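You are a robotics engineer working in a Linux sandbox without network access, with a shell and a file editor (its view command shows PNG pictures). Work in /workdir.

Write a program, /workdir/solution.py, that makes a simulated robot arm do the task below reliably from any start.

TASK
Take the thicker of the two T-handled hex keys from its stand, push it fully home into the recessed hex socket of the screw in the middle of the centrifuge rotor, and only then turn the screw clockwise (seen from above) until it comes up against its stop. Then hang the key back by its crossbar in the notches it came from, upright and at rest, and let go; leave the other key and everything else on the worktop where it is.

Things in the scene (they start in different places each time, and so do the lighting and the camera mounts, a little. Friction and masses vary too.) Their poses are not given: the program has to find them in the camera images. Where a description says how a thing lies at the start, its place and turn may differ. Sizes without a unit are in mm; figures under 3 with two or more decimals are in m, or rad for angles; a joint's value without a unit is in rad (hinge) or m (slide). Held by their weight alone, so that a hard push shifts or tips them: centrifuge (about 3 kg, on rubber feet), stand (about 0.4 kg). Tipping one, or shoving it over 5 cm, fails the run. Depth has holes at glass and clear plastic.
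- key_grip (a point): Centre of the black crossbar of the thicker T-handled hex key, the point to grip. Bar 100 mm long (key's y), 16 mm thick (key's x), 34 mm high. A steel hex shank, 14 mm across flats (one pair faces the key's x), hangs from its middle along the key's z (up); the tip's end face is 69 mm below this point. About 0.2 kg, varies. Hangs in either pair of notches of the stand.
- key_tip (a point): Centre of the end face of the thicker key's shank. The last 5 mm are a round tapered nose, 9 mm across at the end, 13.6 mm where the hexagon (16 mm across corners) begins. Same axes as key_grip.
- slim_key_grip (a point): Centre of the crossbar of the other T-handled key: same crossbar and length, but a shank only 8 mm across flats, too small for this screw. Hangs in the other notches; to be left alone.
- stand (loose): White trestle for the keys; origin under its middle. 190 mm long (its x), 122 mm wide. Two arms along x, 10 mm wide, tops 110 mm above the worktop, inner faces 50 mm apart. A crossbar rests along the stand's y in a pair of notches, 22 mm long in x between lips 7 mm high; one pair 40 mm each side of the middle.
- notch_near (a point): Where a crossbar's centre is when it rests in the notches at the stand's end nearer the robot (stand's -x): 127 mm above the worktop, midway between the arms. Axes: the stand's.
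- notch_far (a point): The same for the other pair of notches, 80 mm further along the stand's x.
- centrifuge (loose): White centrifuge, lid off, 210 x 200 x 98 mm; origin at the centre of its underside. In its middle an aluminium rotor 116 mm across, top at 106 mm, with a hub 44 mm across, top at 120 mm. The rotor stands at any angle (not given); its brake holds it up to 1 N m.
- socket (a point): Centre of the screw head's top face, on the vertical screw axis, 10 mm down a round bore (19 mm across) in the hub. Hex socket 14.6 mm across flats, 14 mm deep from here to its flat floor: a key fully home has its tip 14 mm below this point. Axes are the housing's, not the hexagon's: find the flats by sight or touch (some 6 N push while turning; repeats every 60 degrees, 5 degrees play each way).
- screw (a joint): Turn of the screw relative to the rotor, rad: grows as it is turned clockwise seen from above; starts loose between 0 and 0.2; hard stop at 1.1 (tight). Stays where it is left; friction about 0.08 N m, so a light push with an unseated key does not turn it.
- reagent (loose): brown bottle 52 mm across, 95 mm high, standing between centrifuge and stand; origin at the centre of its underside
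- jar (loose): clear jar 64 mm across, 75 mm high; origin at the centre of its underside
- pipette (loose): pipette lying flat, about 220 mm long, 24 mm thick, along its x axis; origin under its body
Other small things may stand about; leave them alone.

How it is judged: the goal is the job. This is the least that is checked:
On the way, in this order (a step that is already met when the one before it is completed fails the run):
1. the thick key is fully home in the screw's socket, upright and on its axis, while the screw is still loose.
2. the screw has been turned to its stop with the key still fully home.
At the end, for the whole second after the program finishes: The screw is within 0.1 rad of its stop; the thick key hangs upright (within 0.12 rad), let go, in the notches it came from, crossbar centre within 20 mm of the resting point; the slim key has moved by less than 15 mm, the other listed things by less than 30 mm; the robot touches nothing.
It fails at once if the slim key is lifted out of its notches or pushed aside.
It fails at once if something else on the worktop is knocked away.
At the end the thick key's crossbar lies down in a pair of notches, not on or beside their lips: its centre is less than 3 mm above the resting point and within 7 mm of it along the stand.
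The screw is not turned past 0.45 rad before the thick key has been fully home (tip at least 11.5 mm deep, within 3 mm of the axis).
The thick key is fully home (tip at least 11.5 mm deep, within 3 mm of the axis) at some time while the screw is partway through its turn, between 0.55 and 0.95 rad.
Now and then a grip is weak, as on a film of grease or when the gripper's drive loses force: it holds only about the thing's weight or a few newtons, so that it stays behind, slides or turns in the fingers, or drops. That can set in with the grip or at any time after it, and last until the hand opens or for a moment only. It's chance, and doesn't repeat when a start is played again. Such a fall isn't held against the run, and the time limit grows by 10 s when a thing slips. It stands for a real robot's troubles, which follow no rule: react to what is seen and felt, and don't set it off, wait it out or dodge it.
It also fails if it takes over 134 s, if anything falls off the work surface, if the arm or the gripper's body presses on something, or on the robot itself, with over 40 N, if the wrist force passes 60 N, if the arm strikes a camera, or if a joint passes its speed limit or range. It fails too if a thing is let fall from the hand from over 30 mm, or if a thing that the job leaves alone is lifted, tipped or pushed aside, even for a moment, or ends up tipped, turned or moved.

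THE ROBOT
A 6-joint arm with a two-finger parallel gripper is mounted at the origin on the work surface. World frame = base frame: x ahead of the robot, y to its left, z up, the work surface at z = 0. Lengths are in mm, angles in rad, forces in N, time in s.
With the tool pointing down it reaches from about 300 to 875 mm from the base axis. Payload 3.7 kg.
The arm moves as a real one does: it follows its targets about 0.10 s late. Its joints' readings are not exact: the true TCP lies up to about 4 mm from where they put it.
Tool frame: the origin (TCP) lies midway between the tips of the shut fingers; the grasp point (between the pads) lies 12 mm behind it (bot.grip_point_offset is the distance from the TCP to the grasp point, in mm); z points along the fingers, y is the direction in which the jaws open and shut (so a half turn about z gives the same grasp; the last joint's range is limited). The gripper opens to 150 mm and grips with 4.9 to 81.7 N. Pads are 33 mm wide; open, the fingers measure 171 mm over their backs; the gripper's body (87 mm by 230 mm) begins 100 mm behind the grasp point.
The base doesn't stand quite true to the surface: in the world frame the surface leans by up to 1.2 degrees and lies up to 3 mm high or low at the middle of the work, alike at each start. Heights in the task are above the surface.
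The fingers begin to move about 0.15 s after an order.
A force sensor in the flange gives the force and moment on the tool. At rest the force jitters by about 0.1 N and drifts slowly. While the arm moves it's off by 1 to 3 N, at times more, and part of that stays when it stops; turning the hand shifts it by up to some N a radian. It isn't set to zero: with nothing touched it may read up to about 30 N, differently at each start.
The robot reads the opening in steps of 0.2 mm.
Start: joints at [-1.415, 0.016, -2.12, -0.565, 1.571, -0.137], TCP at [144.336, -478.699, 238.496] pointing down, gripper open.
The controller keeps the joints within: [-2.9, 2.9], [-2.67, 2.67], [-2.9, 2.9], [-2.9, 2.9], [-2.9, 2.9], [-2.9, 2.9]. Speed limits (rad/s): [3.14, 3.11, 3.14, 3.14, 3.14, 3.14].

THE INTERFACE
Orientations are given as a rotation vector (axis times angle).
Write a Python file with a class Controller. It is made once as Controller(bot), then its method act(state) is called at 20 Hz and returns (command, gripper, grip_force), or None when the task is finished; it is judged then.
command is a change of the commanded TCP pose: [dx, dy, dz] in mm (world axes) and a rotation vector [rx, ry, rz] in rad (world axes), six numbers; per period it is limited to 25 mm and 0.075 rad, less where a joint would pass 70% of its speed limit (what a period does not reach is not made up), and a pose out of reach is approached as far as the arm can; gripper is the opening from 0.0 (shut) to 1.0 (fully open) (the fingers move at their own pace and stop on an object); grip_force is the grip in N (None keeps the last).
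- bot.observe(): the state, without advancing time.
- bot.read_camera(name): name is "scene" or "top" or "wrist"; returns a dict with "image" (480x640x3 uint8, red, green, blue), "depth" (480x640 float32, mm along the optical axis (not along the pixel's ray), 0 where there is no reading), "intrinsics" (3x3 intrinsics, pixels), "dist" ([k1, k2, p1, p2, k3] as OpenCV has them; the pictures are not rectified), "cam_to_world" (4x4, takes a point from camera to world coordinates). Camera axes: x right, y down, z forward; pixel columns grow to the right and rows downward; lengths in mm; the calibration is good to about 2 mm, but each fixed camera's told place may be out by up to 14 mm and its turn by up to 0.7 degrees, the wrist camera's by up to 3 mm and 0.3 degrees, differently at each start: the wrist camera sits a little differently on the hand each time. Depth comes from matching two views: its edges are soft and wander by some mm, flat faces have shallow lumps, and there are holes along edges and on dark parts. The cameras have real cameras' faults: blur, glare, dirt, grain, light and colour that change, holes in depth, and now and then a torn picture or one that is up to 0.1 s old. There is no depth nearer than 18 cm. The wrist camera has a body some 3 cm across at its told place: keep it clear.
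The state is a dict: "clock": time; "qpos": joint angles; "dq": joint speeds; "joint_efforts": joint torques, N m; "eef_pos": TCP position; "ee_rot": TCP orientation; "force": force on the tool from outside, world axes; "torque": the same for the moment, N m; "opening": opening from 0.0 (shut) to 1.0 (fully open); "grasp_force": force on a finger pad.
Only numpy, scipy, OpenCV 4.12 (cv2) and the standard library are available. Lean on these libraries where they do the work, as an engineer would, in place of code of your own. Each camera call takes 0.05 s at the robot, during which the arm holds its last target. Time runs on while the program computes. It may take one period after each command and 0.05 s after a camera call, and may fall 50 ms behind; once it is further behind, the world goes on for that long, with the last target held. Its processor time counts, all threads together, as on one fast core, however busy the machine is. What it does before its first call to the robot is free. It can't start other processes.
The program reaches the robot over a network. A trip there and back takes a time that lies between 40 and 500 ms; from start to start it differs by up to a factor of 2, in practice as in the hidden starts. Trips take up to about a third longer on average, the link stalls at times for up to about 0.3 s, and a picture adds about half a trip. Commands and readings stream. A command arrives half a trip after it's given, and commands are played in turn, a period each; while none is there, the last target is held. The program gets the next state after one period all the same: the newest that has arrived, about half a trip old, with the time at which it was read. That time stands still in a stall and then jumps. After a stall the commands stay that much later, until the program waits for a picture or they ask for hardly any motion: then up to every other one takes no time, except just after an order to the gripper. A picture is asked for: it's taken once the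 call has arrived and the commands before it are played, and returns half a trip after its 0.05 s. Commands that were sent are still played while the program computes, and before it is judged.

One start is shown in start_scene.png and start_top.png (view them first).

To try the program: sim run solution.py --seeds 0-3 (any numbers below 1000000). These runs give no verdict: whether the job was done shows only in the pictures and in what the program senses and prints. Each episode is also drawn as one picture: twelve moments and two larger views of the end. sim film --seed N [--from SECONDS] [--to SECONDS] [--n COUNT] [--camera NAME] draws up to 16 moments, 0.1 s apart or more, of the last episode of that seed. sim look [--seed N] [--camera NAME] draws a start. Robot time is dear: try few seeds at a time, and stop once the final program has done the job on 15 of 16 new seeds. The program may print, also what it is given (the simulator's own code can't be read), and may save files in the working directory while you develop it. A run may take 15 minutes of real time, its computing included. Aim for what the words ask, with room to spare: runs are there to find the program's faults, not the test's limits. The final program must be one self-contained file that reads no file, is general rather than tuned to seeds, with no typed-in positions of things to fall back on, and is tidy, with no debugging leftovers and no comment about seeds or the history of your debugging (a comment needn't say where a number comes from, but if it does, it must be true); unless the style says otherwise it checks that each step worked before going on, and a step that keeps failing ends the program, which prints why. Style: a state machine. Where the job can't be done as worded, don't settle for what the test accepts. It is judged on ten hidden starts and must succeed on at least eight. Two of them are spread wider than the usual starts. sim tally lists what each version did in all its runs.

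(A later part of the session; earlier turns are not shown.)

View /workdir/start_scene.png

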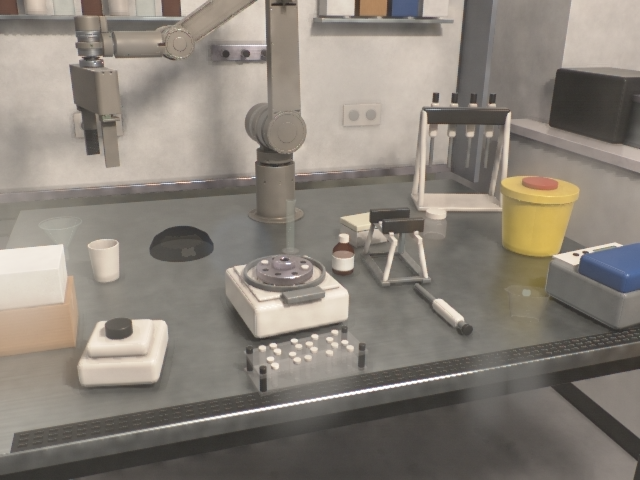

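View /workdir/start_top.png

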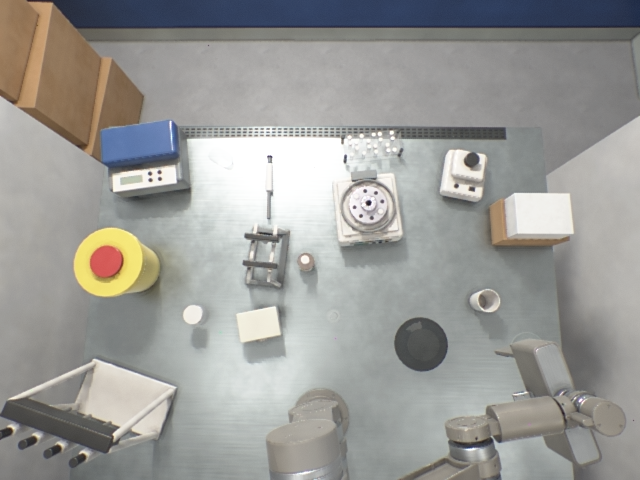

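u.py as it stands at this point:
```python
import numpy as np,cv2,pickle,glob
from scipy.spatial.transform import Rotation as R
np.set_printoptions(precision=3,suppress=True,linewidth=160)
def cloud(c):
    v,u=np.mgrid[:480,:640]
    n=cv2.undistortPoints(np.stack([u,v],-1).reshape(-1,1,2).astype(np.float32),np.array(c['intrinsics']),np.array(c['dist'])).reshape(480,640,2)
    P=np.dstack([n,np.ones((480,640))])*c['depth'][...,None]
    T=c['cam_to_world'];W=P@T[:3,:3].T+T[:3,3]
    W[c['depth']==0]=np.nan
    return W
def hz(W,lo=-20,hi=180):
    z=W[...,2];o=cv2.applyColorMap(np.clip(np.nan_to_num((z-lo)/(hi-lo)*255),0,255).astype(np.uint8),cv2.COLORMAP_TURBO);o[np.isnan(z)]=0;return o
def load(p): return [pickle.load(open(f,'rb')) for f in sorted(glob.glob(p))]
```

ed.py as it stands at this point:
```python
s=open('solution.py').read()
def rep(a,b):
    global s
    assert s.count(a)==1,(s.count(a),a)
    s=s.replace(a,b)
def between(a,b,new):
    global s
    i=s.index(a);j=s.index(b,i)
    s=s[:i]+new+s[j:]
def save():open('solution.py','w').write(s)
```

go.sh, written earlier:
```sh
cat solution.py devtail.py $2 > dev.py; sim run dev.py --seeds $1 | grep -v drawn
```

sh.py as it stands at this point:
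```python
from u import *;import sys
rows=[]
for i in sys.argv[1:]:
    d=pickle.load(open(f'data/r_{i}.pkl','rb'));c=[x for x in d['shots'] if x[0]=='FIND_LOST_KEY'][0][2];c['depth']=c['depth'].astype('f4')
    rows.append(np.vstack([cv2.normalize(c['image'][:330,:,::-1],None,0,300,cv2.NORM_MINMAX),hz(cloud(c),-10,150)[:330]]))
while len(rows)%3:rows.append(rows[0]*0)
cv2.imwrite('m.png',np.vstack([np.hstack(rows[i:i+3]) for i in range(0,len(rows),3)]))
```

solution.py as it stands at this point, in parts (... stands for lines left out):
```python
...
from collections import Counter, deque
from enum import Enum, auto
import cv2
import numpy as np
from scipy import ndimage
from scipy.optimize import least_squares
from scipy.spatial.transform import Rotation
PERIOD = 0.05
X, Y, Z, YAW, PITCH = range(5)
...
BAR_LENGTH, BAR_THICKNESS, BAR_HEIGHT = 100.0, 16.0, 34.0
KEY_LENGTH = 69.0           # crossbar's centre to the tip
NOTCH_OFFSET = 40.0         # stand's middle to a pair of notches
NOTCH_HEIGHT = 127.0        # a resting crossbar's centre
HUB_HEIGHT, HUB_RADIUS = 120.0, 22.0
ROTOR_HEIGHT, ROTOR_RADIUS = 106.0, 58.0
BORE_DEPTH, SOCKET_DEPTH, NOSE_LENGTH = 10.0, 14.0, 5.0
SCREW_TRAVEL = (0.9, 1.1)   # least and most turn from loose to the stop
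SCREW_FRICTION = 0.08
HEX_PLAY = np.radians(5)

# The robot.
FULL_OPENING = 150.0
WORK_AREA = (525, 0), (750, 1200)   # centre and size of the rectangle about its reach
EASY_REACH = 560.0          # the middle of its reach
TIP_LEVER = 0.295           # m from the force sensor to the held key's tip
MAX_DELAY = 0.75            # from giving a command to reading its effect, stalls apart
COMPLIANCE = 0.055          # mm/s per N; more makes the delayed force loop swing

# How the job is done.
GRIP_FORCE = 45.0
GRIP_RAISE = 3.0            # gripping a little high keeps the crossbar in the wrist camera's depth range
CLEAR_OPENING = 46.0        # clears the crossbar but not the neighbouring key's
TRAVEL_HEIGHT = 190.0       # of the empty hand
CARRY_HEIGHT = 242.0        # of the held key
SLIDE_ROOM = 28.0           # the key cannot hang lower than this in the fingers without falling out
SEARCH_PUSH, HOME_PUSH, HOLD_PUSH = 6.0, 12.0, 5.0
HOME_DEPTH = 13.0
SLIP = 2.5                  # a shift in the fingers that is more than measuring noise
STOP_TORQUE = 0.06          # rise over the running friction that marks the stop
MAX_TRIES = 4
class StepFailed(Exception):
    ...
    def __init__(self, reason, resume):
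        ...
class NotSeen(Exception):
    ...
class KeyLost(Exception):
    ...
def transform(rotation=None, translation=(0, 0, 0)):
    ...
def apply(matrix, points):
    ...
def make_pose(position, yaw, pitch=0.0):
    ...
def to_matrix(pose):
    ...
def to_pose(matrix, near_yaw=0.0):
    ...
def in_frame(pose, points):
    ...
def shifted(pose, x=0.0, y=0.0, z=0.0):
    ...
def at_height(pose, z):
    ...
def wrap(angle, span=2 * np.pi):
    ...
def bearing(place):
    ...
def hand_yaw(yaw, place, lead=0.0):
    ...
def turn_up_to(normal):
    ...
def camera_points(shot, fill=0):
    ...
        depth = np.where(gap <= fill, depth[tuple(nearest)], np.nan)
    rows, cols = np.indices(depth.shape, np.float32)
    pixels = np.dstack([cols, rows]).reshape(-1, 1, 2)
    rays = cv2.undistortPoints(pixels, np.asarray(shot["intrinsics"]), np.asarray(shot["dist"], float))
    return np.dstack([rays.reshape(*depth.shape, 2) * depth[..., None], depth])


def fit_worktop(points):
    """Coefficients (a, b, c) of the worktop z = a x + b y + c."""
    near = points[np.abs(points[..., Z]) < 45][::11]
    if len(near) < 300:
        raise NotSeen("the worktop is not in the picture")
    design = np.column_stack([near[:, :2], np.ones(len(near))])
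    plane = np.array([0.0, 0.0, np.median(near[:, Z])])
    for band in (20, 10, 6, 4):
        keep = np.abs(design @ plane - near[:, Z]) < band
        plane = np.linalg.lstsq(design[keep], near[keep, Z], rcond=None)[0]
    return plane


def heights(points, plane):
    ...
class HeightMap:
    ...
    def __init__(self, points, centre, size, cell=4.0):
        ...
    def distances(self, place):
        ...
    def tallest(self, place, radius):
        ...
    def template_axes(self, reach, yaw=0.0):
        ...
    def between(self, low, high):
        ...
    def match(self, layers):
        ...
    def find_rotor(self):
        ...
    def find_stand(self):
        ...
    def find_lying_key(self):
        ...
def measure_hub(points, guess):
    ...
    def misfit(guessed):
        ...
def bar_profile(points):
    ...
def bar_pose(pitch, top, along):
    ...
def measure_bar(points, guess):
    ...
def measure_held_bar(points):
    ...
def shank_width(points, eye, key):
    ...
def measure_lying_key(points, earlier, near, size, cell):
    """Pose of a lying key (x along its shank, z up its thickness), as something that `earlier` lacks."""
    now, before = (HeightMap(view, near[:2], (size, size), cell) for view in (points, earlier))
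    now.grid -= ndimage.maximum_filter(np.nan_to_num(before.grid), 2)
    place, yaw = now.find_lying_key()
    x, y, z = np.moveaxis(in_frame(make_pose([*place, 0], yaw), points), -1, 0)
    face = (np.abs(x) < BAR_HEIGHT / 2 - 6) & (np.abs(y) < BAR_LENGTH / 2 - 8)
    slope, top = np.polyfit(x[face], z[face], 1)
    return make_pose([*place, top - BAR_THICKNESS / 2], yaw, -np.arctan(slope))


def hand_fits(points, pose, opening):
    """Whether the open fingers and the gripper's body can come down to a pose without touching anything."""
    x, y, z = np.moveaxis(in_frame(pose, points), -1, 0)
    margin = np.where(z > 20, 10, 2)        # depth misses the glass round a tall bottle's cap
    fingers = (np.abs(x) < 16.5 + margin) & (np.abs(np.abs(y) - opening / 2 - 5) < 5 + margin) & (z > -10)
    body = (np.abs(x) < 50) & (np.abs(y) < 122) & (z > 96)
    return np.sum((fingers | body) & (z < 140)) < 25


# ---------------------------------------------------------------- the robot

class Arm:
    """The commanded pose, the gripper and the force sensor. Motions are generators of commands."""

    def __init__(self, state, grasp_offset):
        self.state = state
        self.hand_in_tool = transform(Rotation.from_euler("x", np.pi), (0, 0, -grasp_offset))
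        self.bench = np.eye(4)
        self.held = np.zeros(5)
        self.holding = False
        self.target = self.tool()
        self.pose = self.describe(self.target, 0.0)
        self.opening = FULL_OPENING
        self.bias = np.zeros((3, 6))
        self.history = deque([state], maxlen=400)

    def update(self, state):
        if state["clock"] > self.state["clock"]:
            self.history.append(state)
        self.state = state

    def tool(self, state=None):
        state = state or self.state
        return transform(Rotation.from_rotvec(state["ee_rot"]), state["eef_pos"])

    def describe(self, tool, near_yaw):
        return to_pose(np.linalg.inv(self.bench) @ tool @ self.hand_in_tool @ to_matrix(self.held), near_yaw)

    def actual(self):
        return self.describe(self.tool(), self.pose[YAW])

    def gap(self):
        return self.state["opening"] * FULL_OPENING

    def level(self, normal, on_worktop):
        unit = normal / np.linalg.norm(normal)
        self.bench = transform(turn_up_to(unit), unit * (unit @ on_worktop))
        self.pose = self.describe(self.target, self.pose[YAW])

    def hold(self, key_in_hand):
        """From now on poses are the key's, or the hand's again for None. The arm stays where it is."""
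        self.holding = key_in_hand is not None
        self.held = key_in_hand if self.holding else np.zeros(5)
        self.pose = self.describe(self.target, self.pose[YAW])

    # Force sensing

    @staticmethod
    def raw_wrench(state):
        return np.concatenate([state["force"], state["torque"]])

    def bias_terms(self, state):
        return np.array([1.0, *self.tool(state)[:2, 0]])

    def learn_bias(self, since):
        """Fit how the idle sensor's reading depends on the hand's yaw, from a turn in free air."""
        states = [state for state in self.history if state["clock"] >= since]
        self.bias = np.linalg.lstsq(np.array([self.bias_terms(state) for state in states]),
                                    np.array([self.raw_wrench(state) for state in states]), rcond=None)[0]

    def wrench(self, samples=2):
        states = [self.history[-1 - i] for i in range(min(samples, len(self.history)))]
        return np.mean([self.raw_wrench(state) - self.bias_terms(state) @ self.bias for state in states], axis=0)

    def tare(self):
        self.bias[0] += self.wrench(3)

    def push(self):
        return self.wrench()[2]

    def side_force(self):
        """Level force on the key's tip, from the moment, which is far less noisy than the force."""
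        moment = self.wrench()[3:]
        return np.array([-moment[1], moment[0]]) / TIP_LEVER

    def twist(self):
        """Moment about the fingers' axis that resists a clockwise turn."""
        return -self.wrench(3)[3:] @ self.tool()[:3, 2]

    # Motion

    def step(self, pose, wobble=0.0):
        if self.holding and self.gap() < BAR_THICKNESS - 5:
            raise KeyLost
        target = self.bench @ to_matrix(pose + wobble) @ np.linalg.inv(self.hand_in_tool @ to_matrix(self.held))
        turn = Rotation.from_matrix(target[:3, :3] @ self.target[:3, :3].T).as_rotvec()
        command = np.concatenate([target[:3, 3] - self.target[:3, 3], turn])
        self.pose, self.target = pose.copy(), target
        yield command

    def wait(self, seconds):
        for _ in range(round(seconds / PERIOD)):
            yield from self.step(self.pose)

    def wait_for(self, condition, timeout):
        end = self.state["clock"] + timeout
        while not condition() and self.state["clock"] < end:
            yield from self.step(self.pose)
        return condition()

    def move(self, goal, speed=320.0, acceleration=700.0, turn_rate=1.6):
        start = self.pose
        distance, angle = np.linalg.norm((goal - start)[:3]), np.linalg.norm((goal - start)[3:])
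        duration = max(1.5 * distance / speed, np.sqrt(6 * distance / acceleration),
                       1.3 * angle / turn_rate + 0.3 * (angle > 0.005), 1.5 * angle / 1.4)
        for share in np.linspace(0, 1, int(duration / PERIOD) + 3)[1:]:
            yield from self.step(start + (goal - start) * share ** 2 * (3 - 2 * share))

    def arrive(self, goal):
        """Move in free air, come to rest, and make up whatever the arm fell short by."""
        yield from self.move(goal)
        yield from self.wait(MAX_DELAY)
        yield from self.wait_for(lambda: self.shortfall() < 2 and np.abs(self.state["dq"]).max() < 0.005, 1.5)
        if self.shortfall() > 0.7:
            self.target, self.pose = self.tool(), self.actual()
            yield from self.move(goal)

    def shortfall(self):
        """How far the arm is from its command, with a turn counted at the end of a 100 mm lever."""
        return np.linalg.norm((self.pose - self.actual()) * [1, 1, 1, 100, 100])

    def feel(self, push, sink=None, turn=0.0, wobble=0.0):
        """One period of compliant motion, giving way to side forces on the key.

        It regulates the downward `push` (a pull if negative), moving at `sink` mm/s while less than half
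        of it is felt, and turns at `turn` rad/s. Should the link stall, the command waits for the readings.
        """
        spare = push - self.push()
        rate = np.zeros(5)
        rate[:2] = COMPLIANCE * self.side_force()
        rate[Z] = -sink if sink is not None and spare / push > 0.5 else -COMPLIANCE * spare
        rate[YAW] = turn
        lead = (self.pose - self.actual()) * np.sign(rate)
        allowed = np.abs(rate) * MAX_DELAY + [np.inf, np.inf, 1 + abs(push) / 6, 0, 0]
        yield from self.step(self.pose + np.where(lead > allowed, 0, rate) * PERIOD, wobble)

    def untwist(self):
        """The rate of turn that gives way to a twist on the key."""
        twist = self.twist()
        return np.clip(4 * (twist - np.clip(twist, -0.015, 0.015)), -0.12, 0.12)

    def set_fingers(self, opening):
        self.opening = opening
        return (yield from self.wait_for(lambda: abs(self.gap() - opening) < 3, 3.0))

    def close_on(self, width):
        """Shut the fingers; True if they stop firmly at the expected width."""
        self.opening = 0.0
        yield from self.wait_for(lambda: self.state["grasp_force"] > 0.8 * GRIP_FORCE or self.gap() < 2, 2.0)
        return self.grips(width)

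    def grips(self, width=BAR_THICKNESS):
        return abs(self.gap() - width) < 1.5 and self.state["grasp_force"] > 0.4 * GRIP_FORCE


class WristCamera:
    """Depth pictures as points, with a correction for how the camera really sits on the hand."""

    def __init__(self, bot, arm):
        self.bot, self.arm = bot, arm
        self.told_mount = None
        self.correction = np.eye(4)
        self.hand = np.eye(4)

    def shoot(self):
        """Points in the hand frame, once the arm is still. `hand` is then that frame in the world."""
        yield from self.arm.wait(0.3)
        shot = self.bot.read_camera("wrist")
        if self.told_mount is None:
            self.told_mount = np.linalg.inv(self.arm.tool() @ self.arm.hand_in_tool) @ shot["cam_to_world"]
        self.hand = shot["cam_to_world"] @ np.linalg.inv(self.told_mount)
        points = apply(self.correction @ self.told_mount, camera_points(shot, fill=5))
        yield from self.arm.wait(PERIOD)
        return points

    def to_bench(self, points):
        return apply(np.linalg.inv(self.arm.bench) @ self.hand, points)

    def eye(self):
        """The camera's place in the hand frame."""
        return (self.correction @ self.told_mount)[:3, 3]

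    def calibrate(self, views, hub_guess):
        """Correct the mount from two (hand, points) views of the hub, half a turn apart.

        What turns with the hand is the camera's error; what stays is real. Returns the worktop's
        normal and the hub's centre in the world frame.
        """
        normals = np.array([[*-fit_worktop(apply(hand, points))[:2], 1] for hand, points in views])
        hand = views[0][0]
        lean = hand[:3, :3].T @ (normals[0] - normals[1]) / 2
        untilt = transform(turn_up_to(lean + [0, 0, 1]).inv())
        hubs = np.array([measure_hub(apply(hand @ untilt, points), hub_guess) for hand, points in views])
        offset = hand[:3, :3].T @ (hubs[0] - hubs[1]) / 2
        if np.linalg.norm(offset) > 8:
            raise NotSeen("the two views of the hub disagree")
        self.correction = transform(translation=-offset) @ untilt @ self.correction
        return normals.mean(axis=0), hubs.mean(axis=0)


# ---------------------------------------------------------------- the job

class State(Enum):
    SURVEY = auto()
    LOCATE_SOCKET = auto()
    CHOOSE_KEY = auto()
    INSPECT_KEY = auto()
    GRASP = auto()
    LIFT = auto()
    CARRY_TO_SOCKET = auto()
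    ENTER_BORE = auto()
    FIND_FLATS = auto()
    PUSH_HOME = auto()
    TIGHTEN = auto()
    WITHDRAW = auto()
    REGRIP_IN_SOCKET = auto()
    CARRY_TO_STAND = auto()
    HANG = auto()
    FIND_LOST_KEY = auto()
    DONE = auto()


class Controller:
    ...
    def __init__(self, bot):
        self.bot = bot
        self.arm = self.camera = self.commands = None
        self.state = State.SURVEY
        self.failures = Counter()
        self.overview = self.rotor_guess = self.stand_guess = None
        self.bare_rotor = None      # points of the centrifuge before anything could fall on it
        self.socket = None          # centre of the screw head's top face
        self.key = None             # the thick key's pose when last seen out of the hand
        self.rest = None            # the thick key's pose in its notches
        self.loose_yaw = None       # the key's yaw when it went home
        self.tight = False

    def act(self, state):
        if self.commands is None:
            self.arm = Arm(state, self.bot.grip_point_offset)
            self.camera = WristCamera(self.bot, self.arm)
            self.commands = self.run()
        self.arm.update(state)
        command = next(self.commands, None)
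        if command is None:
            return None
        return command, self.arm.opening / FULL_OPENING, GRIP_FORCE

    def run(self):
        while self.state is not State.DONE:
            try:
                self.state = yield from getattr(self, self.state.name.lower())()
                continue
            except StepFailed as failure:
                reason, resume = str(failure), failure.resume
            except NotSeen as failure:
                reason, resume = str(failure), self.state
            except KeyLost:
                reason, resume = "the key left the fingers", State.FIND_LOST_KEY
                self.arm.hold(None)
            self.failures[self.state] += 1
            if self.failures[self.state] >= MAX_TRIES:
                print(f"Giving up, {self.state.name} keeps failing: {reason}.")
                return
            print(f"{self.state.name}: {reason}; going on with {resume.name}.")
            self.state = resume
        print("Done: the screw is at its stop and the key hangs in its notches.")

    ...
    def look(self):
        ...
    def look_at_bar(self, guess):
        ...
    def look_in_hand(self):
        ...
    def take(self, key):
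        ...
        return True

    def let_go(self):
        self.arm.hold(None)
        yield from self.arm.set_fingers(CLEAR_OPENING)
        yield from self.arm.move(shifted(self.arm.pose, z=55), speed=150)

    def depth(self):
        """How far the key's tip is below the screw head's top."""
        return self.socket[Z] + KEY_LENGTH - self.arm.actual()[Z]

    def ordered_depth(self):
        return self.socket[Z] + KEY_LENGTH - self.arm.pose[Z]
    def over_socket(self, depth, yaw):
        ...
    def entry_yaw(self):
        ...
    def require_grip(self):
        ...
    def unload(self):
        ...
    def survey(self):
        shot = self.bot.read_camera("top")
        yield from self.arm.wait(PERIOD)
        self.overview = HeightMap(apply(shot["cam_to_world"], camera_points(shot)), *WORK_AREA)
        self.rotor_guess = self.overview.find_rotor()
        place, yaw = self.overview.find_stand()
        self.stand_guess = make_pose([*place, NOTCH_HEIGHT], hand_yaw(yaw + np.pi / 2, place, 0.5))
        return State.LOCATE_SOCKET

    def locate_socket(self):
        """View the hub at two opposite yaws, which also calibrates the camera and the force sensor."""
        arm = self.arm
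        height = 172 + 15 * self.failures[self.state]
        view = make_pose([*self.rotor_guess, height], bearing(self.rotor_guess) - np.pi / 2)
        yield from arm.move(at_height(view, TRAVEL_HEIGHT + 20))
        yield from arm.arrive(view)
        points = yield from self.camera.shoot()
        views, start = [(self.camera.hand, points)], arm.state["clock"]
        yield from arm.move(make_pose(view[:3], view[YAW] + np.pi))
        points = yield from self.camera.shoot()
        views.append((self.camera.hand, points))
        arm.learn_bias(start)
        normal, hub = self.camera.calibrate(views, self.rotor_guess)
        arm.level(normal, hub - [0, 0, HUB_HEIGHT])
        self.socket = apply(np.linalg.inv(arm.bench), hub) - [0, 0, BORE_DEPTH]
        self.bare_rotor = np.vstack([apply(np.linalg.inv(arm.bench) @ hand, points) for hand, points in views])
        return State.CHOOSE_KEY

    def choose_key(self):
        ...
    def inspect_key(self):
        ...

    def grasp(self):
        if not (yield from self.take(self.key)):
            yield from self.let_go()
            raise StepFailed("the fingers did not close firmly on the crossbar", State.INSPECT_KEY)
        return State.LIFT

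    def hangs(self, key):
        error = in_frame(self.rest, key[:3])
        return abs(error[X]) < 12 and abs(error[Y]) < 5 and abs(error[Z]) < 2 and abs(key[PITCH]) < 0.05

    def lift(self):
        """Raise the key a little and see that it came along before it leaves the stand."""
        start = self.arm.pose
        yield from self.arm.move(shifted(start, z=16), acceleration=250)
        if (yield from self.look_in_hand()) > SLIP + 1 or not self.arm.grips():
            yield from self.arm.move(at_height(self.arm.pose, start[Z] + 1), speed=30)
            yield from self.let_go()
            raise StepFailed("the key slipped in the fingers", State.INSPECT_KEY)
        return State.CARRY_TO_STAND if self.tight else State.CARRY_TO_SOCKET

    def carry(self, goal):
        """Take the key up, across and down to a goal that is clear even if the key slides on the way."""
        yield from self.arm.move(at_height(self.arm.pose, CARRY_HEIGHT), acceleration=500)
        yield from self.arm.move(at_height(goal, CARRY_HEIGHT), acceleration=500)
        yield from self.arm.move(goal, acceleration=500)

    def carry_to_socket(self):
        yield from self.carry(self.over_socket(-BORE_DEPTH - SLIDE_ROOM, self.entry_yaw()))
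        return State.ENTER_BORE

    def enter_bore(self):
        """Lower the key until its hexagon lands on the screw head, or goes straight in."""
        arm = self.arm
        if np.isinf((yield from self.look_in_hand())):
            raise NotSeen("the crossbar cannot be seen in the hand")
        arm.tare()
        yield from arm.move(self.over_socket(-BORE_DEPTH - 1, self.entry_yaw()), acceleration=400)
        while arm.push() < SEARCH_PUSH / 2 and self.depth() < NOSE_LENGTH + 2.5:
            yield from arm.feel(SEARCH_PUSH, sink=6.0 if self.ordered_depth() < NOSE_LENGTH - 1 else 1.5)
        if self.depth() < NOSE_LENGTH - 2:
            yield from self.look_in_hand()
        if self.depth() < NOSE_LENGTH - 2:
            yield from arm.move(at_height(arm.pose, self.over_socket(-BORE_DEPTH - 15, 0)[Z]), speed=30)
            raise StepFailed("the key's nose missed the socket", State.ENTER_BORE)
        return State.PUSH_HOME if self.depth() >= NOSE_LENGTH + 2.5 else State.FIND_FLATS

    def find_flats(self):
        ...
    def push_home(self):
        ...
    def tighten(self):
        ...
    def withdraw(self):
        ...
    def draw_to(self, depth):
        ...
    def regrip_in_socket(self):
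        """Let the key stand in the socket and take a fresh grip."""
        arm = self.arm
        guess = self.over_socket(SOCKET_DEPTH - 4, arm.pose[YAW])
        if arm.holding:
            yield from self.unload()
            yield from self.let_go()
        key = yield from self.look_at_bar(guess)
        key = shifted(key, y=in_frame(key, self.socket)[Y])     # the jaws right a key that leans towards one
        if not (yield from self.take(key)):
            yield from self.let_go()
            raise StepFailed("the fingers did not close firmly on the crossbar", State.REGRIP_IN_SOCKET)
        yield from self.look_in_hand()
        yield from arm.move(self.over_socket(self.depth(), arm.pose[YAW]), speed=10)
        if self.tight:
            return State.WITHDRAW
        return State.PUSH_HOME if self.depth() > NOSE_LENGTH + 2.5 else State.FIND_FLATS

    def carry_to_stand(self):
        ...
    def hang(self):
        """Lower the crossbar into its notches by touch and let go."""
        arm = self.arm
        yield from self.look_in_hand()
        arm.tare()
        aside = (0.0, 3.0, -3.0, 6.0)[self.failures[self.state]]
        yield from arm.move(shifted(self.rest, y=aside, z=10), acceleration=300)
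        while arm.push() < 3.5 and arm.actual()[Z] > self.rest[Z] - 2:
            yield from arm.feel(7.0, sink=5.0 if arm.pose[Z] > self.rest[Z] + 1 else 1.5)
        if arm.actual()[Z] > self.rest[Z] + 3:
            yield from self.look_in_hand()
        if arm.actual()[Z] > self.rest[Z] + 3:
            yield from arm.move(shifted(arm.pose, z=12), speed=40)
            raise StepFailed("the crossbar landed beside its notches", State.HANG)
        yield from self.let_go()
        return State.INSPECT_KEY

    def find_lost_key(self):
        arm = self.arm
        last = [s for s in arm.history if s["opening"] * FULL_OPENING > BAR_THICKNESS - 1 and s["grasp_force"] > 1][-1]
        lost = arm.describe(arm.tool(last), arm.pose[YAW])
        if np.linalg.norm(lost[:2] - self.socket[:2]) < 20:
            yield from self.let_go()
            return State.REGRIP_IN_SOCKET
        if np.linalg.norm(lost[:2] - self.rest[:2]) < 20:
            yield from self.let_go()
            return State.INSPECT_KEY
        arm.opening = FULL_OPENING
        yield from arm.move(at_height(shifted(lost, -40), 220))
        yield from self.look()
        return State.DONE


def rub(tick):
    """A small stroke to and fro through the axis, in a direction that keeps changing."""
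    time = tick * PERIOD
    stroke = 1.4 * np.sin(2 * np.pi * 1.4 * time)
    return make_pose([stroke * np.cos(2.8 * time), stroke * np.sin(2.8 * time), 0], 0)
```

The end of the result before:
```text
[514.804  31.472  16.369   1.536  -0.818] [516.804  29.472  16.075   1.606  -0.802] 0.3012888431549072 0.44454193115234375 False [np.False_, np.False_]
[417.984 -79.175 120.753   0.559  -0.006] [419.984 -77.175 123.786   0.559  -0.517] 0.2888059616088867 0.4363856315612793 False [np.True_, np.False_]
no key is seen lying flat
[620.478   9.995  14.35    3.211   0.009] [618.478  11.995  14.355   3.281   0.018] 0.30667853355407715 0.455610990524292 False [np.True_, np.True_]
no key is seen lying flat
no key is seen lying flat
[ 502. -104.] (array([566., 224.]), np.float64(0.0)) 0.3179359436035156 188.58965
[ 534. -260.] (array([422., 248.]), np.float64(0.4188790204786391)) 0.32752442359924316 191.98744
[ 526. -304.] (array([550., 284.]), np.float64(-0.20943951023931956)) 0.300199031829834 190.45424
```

```bash
cd /workdir; cat > t.py <<'E'
from u import *;import solution as S,time
from scipy import ndimage
ims=[]
for i in '41578894939 41551769386 41677282792 41675373044 71512928143 72908568990'.split():
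    d=pickle.load(open(f'data/r_{i}.pkl','rb'))
    def pts(c):
        c['depth']=c['depth'].astype('f4');return S.apply(np.linalg.inv(d['bench'])@c['cam_to_world']@np.linalg.inv(d['mount'])@d['corr']@d['mount'],S.camera_points(c,5))
    E=np.vstack([pts(x[2]) for x in d['shots'] if x[0]=='LOCATE_SOCKET']);c=d['shots'][-1][2];P=pts(c);t=time.time()
    n=d['log'][-1]['pose'];a,b=[S.HeightMap(v,n[:2],(600,600),4).grid for v in(P,E)]
    f=lambda g:cv2.resize(hz(g[...,None].repeat(3,2),-10,130),None,fx=2,fy=2,interpolation=0)
    ims.append(np.vstack([f(a),f(b),f(a-ndimage.maximum_filter(np.nan_to_num(b),2))]))
cv2.imwrite('m.png',np.hstack(ims))
E
python3 t.py
```

View /workdir/m.png

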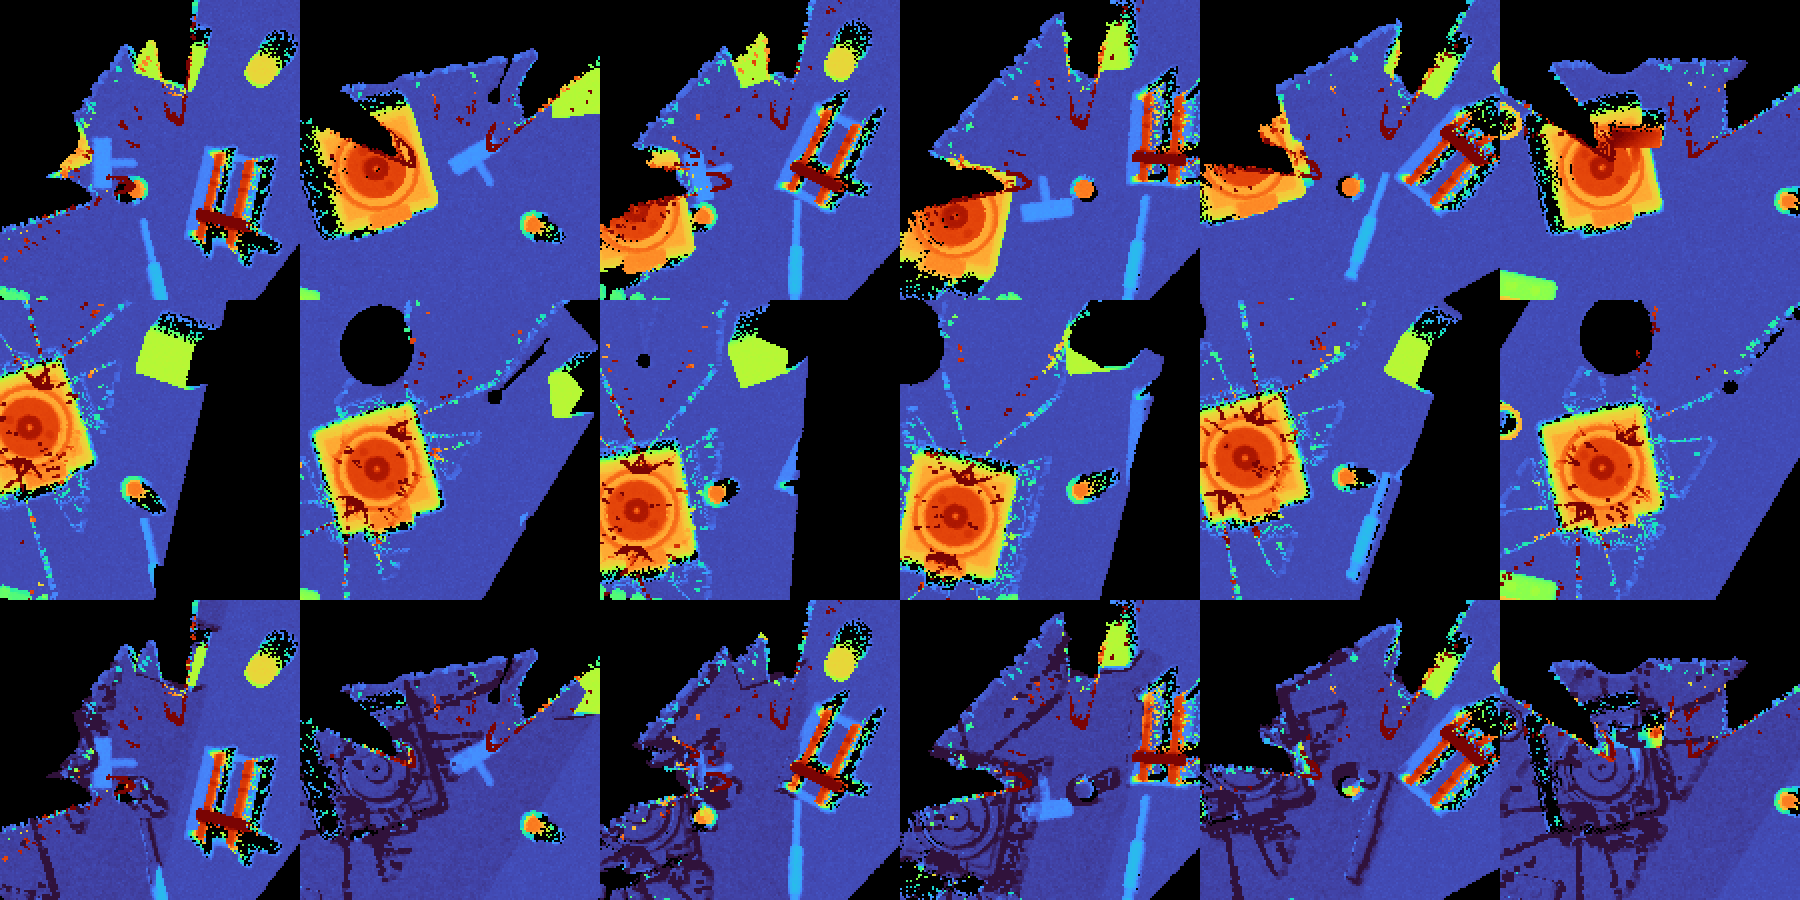

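```bash
cd /workdir; python3 - <<'E'
from ed import *
rep('''def fit_worktop''','''def solid(points):
    """A point picture without the fingers and without the stray points that soft depth edges leave."""
    height = np.nan_to_num(points[..., Z], nan=-1000)
    stray = (ndimage.morphological_gradient(height, 3) > 12) | (height > 155)
    return np.where(stray[..., None], np.nan, points)


def fit_worktop''')
rep("np.vstack([apply(np.linalg.inv(arm.bench) @ hand, points) for hand, points in views])","np.vstack([solid(apply(np.linalg.inv(arm.bench) @ hand, seen)) for hand, seen in views])")
rep("""    slope, top = np.polyfit(x[face], z[face], 1)
""","""    face &= np.abs(z - np.median(z[face])) < 8
    slope, top = np.polyfit(x[face], z[face], 1)
""")
rep("""    return np.sum((fingers | body) & (z < 140)) < 25
""",'''    return np.sum(fingers | body) < 25


def clear_spot(points, key):
    """The nearest place on the worktop with room for a lying key and the hand, whichever way they turn."""
    x, y, _ = np.moveaxis(in_frame(key, points), -1, 0)
    is_key = ((np.abs(x) < 23) & (np.abs(y) < 56)) | ((np.abs(x - 42) < 32) & (np.abs(y) < 13))
    bench = HeightMap(np.where(is_key[..., None], points * [1, 1, 0], points), key[:2], (600, 600))
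    free = ndimage.binary_closing(bench.grid < 6, iterations=2)
    reach = bench.distances((0, 0))
    roomy = ((ndimage.distance_transform_edt(free) * bench.cell > 86) & (reach > 350) & (reach < 750)
             & (ndimage.distance_transform_edt(~(bench.grid > 108)) * bench.cell > 150))
    if not roomy.any():
        raise NotSeen("the fallen key is hemmed in and no clear spot is in view")
    nearest = np.where(roomy, bench.distances(key[:2]), np.inf).argmin()
    return bench.corner + bench.cell * np.array(np.unravel_index(nearest, roomy.shape))
''')
rep("    FIND_LOST_KEY = auto()\n","    FIND_LOST_KEY = auto()\n    PICK_UP = auto()\n    MOVE_INTO_THE_OPEN = auto()\n    RIGHT_KEY = auto()\n")
rep("""                self.arm.hold(None)
            self.failures""","""                self.key = self.arm.last_gripped()
                self.arm.hold(None)
            self.failures""")
rep("""    def level(self""",'''    def last_gripped(self):
        state = next(state for state in reversed(self.history) if state["opening"] * FULL_OPENING > BAR_THICKNESS - 1)
        return self.describe(self.tool(state), self.pose[YAW])

    def level(self''')
between("    def take(","    def depth(",'''    def take(self, grip, width, opening):
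        """Come down to a hand pose and close on something `width` wide; True if the grip is sound."""
        self.arm.opening = opening
        yield from self.arm.move(shifted(grip, z=45))
        yield from self.arm.set_fingers(opening)
        yield from self.arm.move(grip, speed=120)
        yield from self.arm.wait(0.2)
        if (yield from self.arm.close_on(width)):
            return True
        yield from self.let_go(opening)
        return False

    def take_upright(self, key, retry):
        if not (yield from self.take(shifted(key, z=GRIP_RAISE), BAR_THICKNESS, CLEAR_OPENING)):
            raise StepFailed("the fingers did not close firmly on the crossbar", retry)
        self.arm.hold(make_pose([0, 0, -GRIP_RAISE], 0))

    def take_lying(self, grip, width):
        yield from self.arm.move(at_height(grip, TRAVEL_HEIGHT))
        if not (yield from self.take(grip, width, width + LYING_SLACK)):
            raise StepFailed("the fingers did not close firmly on the fallen key", State.FIND_LOST_KEY)
        self.arm.hold(make_pose([0, 0, -LYING_RAISE], 0))

    def let_go(self, opening=CLEAR_OPENING):
        self.arm.hold(None)
        yield from self.arm.set_fingers(opening)
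        yield from self.arm.move(shifted(self.arm.pose, z=55), speed=150)

    def set_down(self, height):
        """Lower the held key from rest until it touches, which is expected at `height`."""
        arm = self.arm
        while arm.push() < 3.5 and arm.actual()[Z] > height - 2:
            yield from arm.feel(7.0, sink=5.0 if arm.pose[Z] > height + 1 else 1.5)

    def carry(self, goal):
        """Take the key up, across and down."""
        yield from self.arm.move(at_height(self.arm.pose, CARRY_HEIGHT), acceleration=500)
        yield from self.arm.move(at_height(goal, CARRY_HEIGHT), acceleration=500)
        yield from self.arm.move(goal, acceleration=500)

    def hangs(self, key):
        error = in_frame(self.rest, key[:3])
        return abs(error[X]) < 12 and abs(error[Y]) < 5 and abs(error[Z]) < 2 and abs(key[PITCH]) < 0.05

    def look_for_lying_key(self, view, size, cell):
        yield from self.arm.move(at_height(self.arm.pose, max(self.arm.pose[Z], TRAVEL_HEIGHT)))
        yield from self.arm.move(view)
        points = solid((yield from self.look()))
        self.key = measure_lying_key(points, self.bare_rotor, self.key, size, cell)
        return points

''')
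between("    def hangs(self, key):\n        error = in_frame(self.rest, key[:3])\n        return abs(error[X]) < 12 and abs(error[Y]) < 5 and abs(error[Z]) < 2 and abs(key[PITCH]) < 0.05\n\n    def lift","    def lift","")
between('    def carry(self, goal):\n        """Take the key up, across and down to',"    def carry_to_socket","")
between("        if not (yield from self.take(self.key)):","        return State.LIFT","        yield from self.take_upright(self.key, State.INSPECT_KEY)\n")
between("        if not (yield from self.take(key)):","        yield from self.look_in_hand()","        yield from self.take_upright(key, State.REGRIP_IN_SOCKET)\n")
rep("""        while arm.push() < 3.5 and arm.actual()[Z] > self.rest[Z] - 2:
            yield from arm.feel(7.0, sink=5.0 if arm.pose[Z] > self.rest[Z] + 1 else 1.5)
""","        yield from self.set_down(self.rest[Z])\n")
rep("TRAVEL_HEIGHT = 190.0 ","""LYING_RAISE = 8.0           # keeps the fingertips off the worktop when gripping a lying key
LYING_SLACK = 14.0          # extra opening for the same
RIGHTING_TILT = 0.9         # tilted this far from flat, a key set on its notches swings upright by itself
TRAVEL_HEIGHT = 190.0 """)
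between("    def find_lost_key","def rub",'''    def find_lost_key(self):
        """A key lost over the socket or the notches most likely stands there; if not, look about for it."""
        arm, tries = self.arm, self.failures[self.state]
        arm.opening = FULL_OPENING if self.lying else CLEAR_OPENING
        for place, resume in ((self.socket, State.REGRIP_IN_SOCKET), (self.rest, State.INSPECT_KEY)):
            if not self.lying and np.linalg.norm(self.key[:2] - place[:2]) < 20:
                yield from self.let_go()
                return resume
        self.lying, arm.opening = True, FULL_OPENING
        yaw = bearing(self.key) + (1.2, -1.2, 0.0, 1.8)[tries]
        yield from self.look_for_lying_key(shifted(make_pose([*self.key[:2], 240], yaw), -150), 600, 4.0)
        return State.PICK_UP

    def pick_up(self):
        """Look closely at the lying key and take it by the crossbar's ends, if the hand fits there."""
        yaw = hand_yaw(self.arm.pose[YAW], self.key, 0.0)
        view = shifted(make_pose([*self.key[:2], TRAVEL_HEIGHT], yaw), -self.camera.eye()[X] - 40)
        self.surroundings = yield from self.look_for_lying_key(view, 200, 2.0)
        grip = make_pose(self.key[:3] + [0, 0, LYING_RAISE], hand_yaw(self.key[YAW], self.key))
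        if not hand_fits(self.surroundings, grip, BAR_LENGTH + LYING_SLACK):
            return State.MOVE_INTO_THE_OPEN
        yield from self.take_lying(grip, BAR_LENGTH)
        return State.RIGHT_KEY

    def move_into_the_open(self):
        """Take a hemmed-in key across its crossbar, beside the shank, and lay it where there is room."""
        arm, key = self.arm, self.key
        yaw = hand_yaw(key[YAW] + np.pi / 2, key)
        grips = [make_pose(shifted(key, y=y, z=LYING_RAISE)[:3], yaw) for y in (-30, 30)]
        grips = [grip for grip in grips if hand_fits(self.surroundings, grip, BAR_HEIGHT + LYING_SLACK)]
        try:
            shift = make_pose([*clear_spot(self.surroundings, key), BAR_THICKNESS / 2] - key[:3], 0)
        except NotSeen as failure:
            raise StepFailed(str(failure), State.FIND_LOST_KEY)
        if not grips:
            raise StepFailed("the hand fits nowhere on the fallen key", State.FIND_LOST_KEY)
        yield from self.take_lying(grips[0], BAR_HEIGHT)
        goal = arm.pose + shift
        yield from self.carry(shifted(goal, z=8 + 60 * abs(key[PITCH])))
        yield from arm.wait(MAX_DELAY)
        arm.tare()
        yield from self.set_down(goal[Z])
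        yield from self.let_go(BAR_HEIGHT + LYING_SLACK)
        arm.opening, self.key = FULL_OPENING, key + shift
        return State.PICK_UP

    def right_key(self):
        """Set the key, tilted shank down, with its crossbar's lower edge in the notches and let it swing."""
        arm = self.arm
        shank_side = np.sign(np.cos(self.key[YAW] - arm.pose[YAW]))
        level = make_pose(self.rest[:3], hand_yaw(self.rest[YAW] + np.pi / 2, self.rest))
        tilt = make_pose([0, 0, 0], 0, shank_side * (RIGHTING_TILT - self.key[PITCH]))
        goal = shifted(level, x=-11 * shank_side, z=1) + tilt
        yield from self.carry(shifted(level, z=60))
        yield from arm.arrive(shifted(goal, z=16))
        arm.tare()
        yield from self.set_down(goal[Z])
        yield from self.let_go(BAR_LENGTH + 2 * LYING_SLACK)
        yield from arm.move(shifted(level, z=TRAVEL_HEIGHT - level[Z]))
        self.lying = False
        return State.INSPECT_KEY


''')
rep("        self.tight = False\n","        self.tight = False\n        self.lying = False          # the key has fallen over\n        self.surroundings = None    # points about the fallen key\n")
save()
E
python3 - <<'E'
from u import *;import solution as S,time
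ims=[]
for i in '41578894939 41551769386 41677282792 41675373044 71512928143 72908568990'.split():
    d=pickle.load(open(f'data/r_{i}.pkl','rb'))
    def pts(c):
        c['depth']=c['depth'].astype('f4');return S.solid(S.apply(np.linalg.inv(d['bench'])@c['cam_to_world']@np.linalg.inv(d['mount'])@d['corr']@d['mount'],S.camera_points(c,5))-[0,0,d['socket'][2]-110])
    E=np.vstack([pts(x[2]) for x in d['shots'] if x[0]=='LOCATE_SOCKET']);c=d['shots'][-1][2];P=pts(c);t=time.time()
    try:
        k=S.measure_lying_key(P,E,d['log'][-1]['pose'],600,4);t1=time.time();k2=S.measure_lying_key(P,E,k,200,2)
        g=S.make_pose(k2[:3]+[0,0,8],k2[3])
        print(k,k2,S.hand_fits(P,g,114),[S.hand_fits(P,S.shifted(g,y=y)+[0,0,0,np.pi/2,0],48) for y in(-30,30)]);print(S.clear_spot(P,k2))
    except S.NotSeen as e:print(e)
E
```

```text
[514.804  31.472   8.418   1.536   0.009] [514.804  29.472   8.454   1.606   0.009] True [np.True_, np.False_]
[718.804  33.472]
[417.984 -79.175   7.316   0.559   0.007] [419.984 -77.175   7.262   0.559   0.019] True [np.True_, np.True_]
[439.984 -57.175]
[530.787  71.683   7.895   1.815   0.011] [530.787  69.683   7.899   1.815   0.003] False [np.False_, np.False_]
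[686.787 165.683]
[620.478   9.995   7.358   3.211   0.011] [620.478  11.995   7.374   3.281   0.009] False [np.True_, np.True_]
[668.478  23.995]
no key is seen lying flat
[ 406.158 -226.439  111.762    0.       0.024] [ 404.158 -226.439  112.133    0.      -0.004] True [np.True_, np.True_]
[472.158 -90.439]
```

```bash
cd /workdir; python3 - <<'E'
from u import *
Q=[];P=[]
for S,L,I in load('data/p1*'):
    for l in L[::5]:Q.append(l[0]['qpos']);P.append(l[0]['eef_pos'])
Q=np.array(Q);P=np.array(P);r=P[:,0]*np.cos(Q[:,0])+P[:,1]*np.sin(Q[:,0]);o=np.ones(len(r))
A=np.c_[np.sin(Q[:,1]),np.sin(Q[:,1]-Q[:,2]),o];k=np.linalg.lstsq(A,r,rcond=None);print(k[:2])
A=np.c_[np.cos(Q[:,1]),np.cos(Q[:,1]-Q[:,2]),o];k2=np.linalg.lstsq(A,P[:,2],rcond=None);print(k2[:2])
a,b,c=k[0];d=k2[0][2];Lt=325
for r in(380,450,520,600,680,740):
  for th in(-.9,0,.9):
    # lean th>0 outward
    x=r+(Lt-11)*np.sin(th)-c*np.cos(th);z=135+(Lt-11)*np.cos(th)+c*np.sin(th)-(d+Lt)
    D=np.hypot(x,z);cq=(D*D-a*a-b*b)/2/a/b
    if abs(cq)>1:print(r,th,'unreach');continue
    e=np.arccos(cq);q2=np.arctan2(x,z)-np.arctan2(b*np.sin(e),a+b*np.cos(e));print(r,th,np.array([x,z+d+Lt,q2,-e,1.571+th-q2-e]))
E
```

```text
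(array([415.379, 326.802, 212.932]), array([59.005]))
(array([415.926, 326.991,  -2.112]), array([34.996]))
380 -0.9 [  1.675 163.39    2.319  -2.78   -4.428]
380 0 [167.068 449.      0.035  -2.621  -1.085]
380 0.9 [493.604 496.981   0.558  -1.591   0.323]
450 -0.9 [ 71.675 163.39    1.873  -2.729  -3.932]
450 0 [237.068 449.      0.177  -2.439  -1.045]
450 0.9 [563.604 496.981   0.705  -1.315   0.45 ]
520 -0.9 [141.675 163.39    1.523  -2.609  -3.461]
520 0 [307.068 449.      0.302  -2.243  -0.975]
520 0.9 [633.604 496.981   0.878  -0.975   0.618]
600 -0.9 [221.675 163.39    1.291  -2.425  -3.045]
600 0 [387.068 449.      0.439  -2.003  -0.87 ]
600 0.9 [713.604 496.981   1.204  -0.289   0.977]
680 -0.9 [301.675 163.39    1.184  -2.214  -2.728]
680 0 [467.068 449.      0.578  -1.738  -0.746]
680 0.9 unreach
740 -0.9 [361.675 163.39    1.158  -2.041  -2.528]
740 0 [527.068 449.      0.69   -1.518  -0.637]
740 0.9 unreach
```

```bash
cd /workdir; python3 - <<'E'
from ed import *
rep("RIGHTING_TILT = 0.9","RIGHTING_TILT = 0.7")
rep("""        self.arm.hold(make_pose([0, 0, -LYING_RAISE], 0))""","""        self.arm.hold(to_pose(np.linalg.inv(to_matrix(grip)) @ to_matrix(self.key)))""")
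between("        grip = make_pose(self.key[:3] + [0, 0, LYING_RAISE]","        self.lying = False\n",'''        turn = wrap(self.key[YAW] - bearing(self.key))
        grip = make_pose(self.key[:3] + [0, 0, LYING_RAISE], bearing(self.key) + turn)
        if abs(turn) > WRIST_TURN or not hand_fits(self.surroundings, grip, BAR_LENGTH + LYING_SLACK):
            raise StepFailed("the hand cannot get at the crossbar's ends", State.MOVE_INTO_THE_OPEN)
        yield from self.take_lying(grip, BAR_LENGTH)
        return State.RIGHT_KEY

    def move_into_the_open(self):
        """Take the key across its crossbar, beside the shank, and lay it where the hand can get at it."""
        arm, key = self.arm, self.key
        key[PITCH] = 0.0        # the jaws will level it
        yaw = hand_yaw(key[YAW] + np.pi / 2, key)
        grips = [make_pose(shifted(key, y=y, z=LYING_RAISE)[:3], yaw) for y in (-30, 30)]
        grips = [grip for grip in grips if hand_fits(self.surroundings, grip, BAR_HEIGHT + LYING_SLACK)]
        spot = clear_spot(self.surroundings, key)
        if spot is None or not grips:
            raise StepFailed("the fallen key is hemmed in", State.FIND_LOST_KEY)
        yield from self.take_lying(grips[0], BAR_HEIGHT)
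        turn = wrap(arm.pose[YAW] - bearing(key))
        yaw = arm.pose[YAW] - turn + bearing(spot) - bearing(key) + np.clip(turn, -2.3, 2.3)
        self.key = make_pose([*spot, BAR_THICKNESS / 2], yaw)
        yield from self.carry(shifted(self.key, z=20))
        yield from arm.wait(MAX_DELAY)
        arm.tare()
        yield from self.set_down(self.key[Z])
        yield from self.let_go(BAR_HEIGHT + LYING_SLACK)
        arm.opening = FULL_OPENING
        return State.PICK_UP

    def right_key(self):
        """Set the key, tilted shank down, with its crossbar's lower edge in the notches and let it swing."""
        arm = self.arm
        level = make_pose(self.rest[:3], hand_yaw(self.rest[YAW] + np.pi / 2, self.rest))
        edge = Rotation.from_euler("y", RIGHTING_TILT).apply([BAR_HEIGHT / 2, 0, -BAR_THICKNESS / 2])
        goal = shifted(level, x=-5 - edge[X], z=-BAR_HEIGHT / 2 - edge[Z])
        goal[PITCH] = RIGHTING_TILT
        yield from self.carry(shifted(level, z=60))
        yield from arm.arrive(shifted(goal, z=18))
        arm.tare()
        yield from self.set_down(goal[Z])
        yield from self.let_go(BAR_LENGTH + 2 * LYING_SLACK)
        yield from arm.move(at_height(level, TRAVEL_HEIGHT))
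''')
rep('''        raise NotSeen("the fallen key is hemmed in and no clear spot is in view")''',"        return None")
rep("with room for a lying key and the hand, whichever way they turn.","with room for a lying key and the hand about it, or None.")
rep("TIP_LEVER = ","WRIST_TURN = 2.6            # how far the hand may turn from pointing away from the base\nTIP_LEVER = ")
save()
E
bash go.sh 4-7 f_drop.py >out.txt; bash go.sh 9 f_drop.py >> out.txt; grep -vE "^ +[0-9.]+ (SURVEY|LOCATE|CHOOSE|GRASP|LIFT)|printed|hub=|shank|^ +held_bar=\[[^]]*\]$" out.txt | sed 's/(forces.*limit)//'
```

```text
seed 4: ran (93.59 s, 0.68 s of it while the program computed)
  peaks : {'wrist_N': 13.15, 'joint_speed': 0.51}
    13.4 INSPECT_KEY
           bar=[549.13 288.03 126.91   1.33  -0.  ]
    19.4 CARRY_TO_SOCKET
    DROP 0.6929363884134545 21.9167
       22.4 weak=True gap 16.6 gf 0.0
    CARRY_TO_SOCKET: the key left the fingers; going on with FIND_LOST_KEY.
    22.9 FIND_LOST_KEY
       22.9 weak=False gap 7.3 gf 0.0
    24.9 PICK_UP
    32.5 RIGHT_KEY
       32.5 weak=True gap 99.9 gf 44.9
       42.5 weak=False gap 99.9 gf 44.9
    44.8 INSPECT_KEY
           bar=[549.34 287.28 126.88   1.32   0.  ]
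    51.4 CARRY_TO_SOCKET
    55.4 ENTER_BORE
    61.5 FIND_FLATS depth 5.6 off [ 0.28 -0.21] yaw 0.05
    62.3 PUSH_HOME depth 7.1 off [0.37 0.2 ] yaw 0.07
    66.5 TIGHTEN depth 14.3 off [ 0.4 -0.1] yaw 0.20
    75.8 WITHDRAW depth 14.2 off [0.31 0.29] yaw -0.97
    80.0 CARRY_TO_STAND
    84.3 HANG
    90.5 INSPECT_KEY
    Done: the screw is at its stop and the key hangs in its notches.
           bar=[549.21 287.04 126.89   1.33  -0.  ]
    92.0 DONE
    id 27299052102
seed 5: ran (100.37 s, 0.67 s of it while the program computed)
  peaks : {'wrist_N': 14.3, 'joint_speed': 0.51}
    14.7 INSPECT_KEY
           bar=[465.93 358.51 125.6    1.53   0.01]
    21.5 CARRY_TO_SOCKET
    DROP 0.3296534370744212 23.7583
       24.4 weak=True gap 18.8 gf 0.0
    CARRY_TO_SOCKET: the key left the fingers; going on with FIND_LOST_KEY.
    24.9 FIND_LOST_KEY
       24.9 weak=False gap 5.3 gf 0.0
    27.3 PICK_UP
    33.4 RIGHT_KEY
       33.4 weak=True gap 99.9 gf 45.0
       45.1 weak=False gap 99.9 gf 45.0
    47.6 INSPECT_KEY
           bar=[466.41 358.97 125.47   1.52   0.  ]
    55.0 CARRY_TO_SOCKET
    59.8 ENTER_BORE
    67.4 PUSH_HOME depth 7.5 off [0.34 0.18] yaw -0.25
    70.9 TIGHTEN depth 13.6 off [ 0.69 -0.25] yaw -0.27
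    81.2 WITHDRAW depth 13.5 off [-0.06 -0.15] yaw -1.51
    85.3 CARRY_TO_STAND
    90.5 HANG
    96.7 INSPECT_KEY
    Done: the screw is at its stop and the key hangs in its notches.
           bar=[466.8  358.36 125.54   1.52   0.  ]
    98.7 DONE
    id 27301223676
seed 6: ran (100.52 s, 0.62 s of it while the program computed)
  peaks : {'wrist_N': 9.96, 'joint_speed': 0.53}
    13.7 INSPECT_KEY
           bar=[462.4  339.27 126.16   1.12   0.  ]
    20.1 CARRY_TO_SOCKET
    DROP 0.5747619523124741 22.45
       23.1 weak=True gap 18.8 gf 0.0
    CARRY_TO_SOCKET: the key left the fingers; going on with FIND_LOST_KEY.
    23.4 FIND_LOST_KEY
       23.4 weak=False gap 10.2 gf 0.0
    25.6 PICK_UP
    31.6 RIGHT_KEY
       31.6 weak=True gap 99.7 gf 45.0
       43.0 weak=False gap 99.7 gf 45.0
    45.4 INSPECT_KEY
           bar=[459.99 339.56 126.05   1.12   0.  ]
    52.0 CARRY_TO_SOCKET
    56.0 ENTER_BORE
    61.8 FIND_FLATS depth 5.2 off [0.23 0.36] yaw 0.21
    64.0 PUSH_HOME depth 7.5 off [0.4  0.32] yaw 0.30
    72.5 TIGHTEN depth 13.7 off [0.28 0.49] yaw -0.07
    82.7 WITHDRAW depth 13.5 off [ 0.72 -0.38] yaw -1.30
    86.8 CARRY_TO_STAND
    91.4 HANG
    97.3 INSPECT_KEY
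    Done: the screw is at its stop and the key hangs in its notches.
           bar=[462.63 339.01 126.08   1.13   0.  ]
    99.0 DONE
    id 27299200082
seed 7: ran (125.45 s, 0.97 s of it while the program computed)
  peaks : {'wrist_N': 13.31, 'joint_speed': 0.5}
    14.8 INSPECT_KEY
           bar=[438.42 238.94 125.6    1.5    0.  ]
    22.0 CARRY_TO_SOCKET
    DROP 0.49212814114148384 24.325
       25.0 weak=True gap 17.0 gf 0.0
    CARRY_TO_SOCKET: the key left the fingers; going on with FIND_LOST_KEY.
    25.5 FIND_LOST_KEY
       25.5 weak=False gap 5.3 gf 0.0
    27.9 PICK_UP
    PICK_UP: the hand cannot get at the crossbar's ends; going on with MOVE_INTO_THE_OPEN.
    30.3 MOVE_INTO_THE_OPEN
       36.0 weak=True gap 33.8 gf 45.0
       46.9 weak=False gap 33.8 gf 44.5
    48.4 PICK_UP
    56.5 RIGHT_KEY
       56.5 weak=True gap 99.7 gf 45.0
       67.8 weak=False gap 99.7 gf 45.0
    70.4 INSPECT_KEY
           bar=[438.04 239.8  125.58   1.51  -0.  ]
    78.1 CARRY_TO_SOCKET
    82.2 ENTER_BORE
    88.5 FIND_FLATS depth 4.9 off [0.34 0.07] yaw 0.03
    92.5 PUSH_HOME depth 6.5 off [-0.7   0.66] yaw 0.55
    97.0 TIGHTEN depth 13.7 off [0.9  0.38] yaw 0.64
    106.4 WITHDRAW depth 13.5 off [0.52 0.11] yaw -0.53
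    110.8 CARRY_TO_STAND
    115.3 HANG
    121.8 INSPECT_KEY
    Done: the screw is at its stop and the key hangs in its notches.
           bar=[439.25 240.38 125.54   1.5   -0.  ]
    123.7 DONE
    id 27302333035
4 run
seed 9: ran (94.57 s, 0.78 s of it while the program computed)
  peaks : {'wrist_N': 12.6, 'joint_speed': 0.56}
    14.0 INSPECT_KEY
           bar=[515.45 356.8  125.55   1.68   0.  ]
    20.2 CARRY_TO_SOCKET
    DROP 0.8261297326323984 23.6583
       24.2 weak=True gap 18.8 gf 0.0
    CARRY_TO_SOCKET: the key left the fingers; going on with FIND_LOST_KEY.
    24.6 FIND_LOST_KEY
       24.6 weak=False gap 6.2 gf 0.0
    26.6 PICK_UP
    32.1 RIGHT_KEY
       32.1 weak=True gap 99.9 gf 45.4
       42.6 weak=False gap 99.9 gf 45.0
    44.7 INSPECT_KEY
           bar=[515.5  356.54 125.65   1.7    0.  ]
    51.2 CARRY_TO_SOCKET
    56.0 ENTER_BORE
    63.6 PUSH_HOME depth 7.5 off [0.46 0.  ] yaw -0.26
    67.7 TIGHTEN depth 14.0 off [ 0.71 -0.33] yaw -0.15
    75.8 WITHDRAW depth 13.9 off [ 0.15 -0.37] yaw -1.21
    80.1 CARRY_TO_STAND
    85.2 HANG
    91.4 INSPECT_KEY
    Done: the screw is at its stop and the key hangs in its notches.
           bar=[516.23 357.1  125.62   1.68   0.  ]
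    93.0 DONE
    id 76149902520
1 run
```

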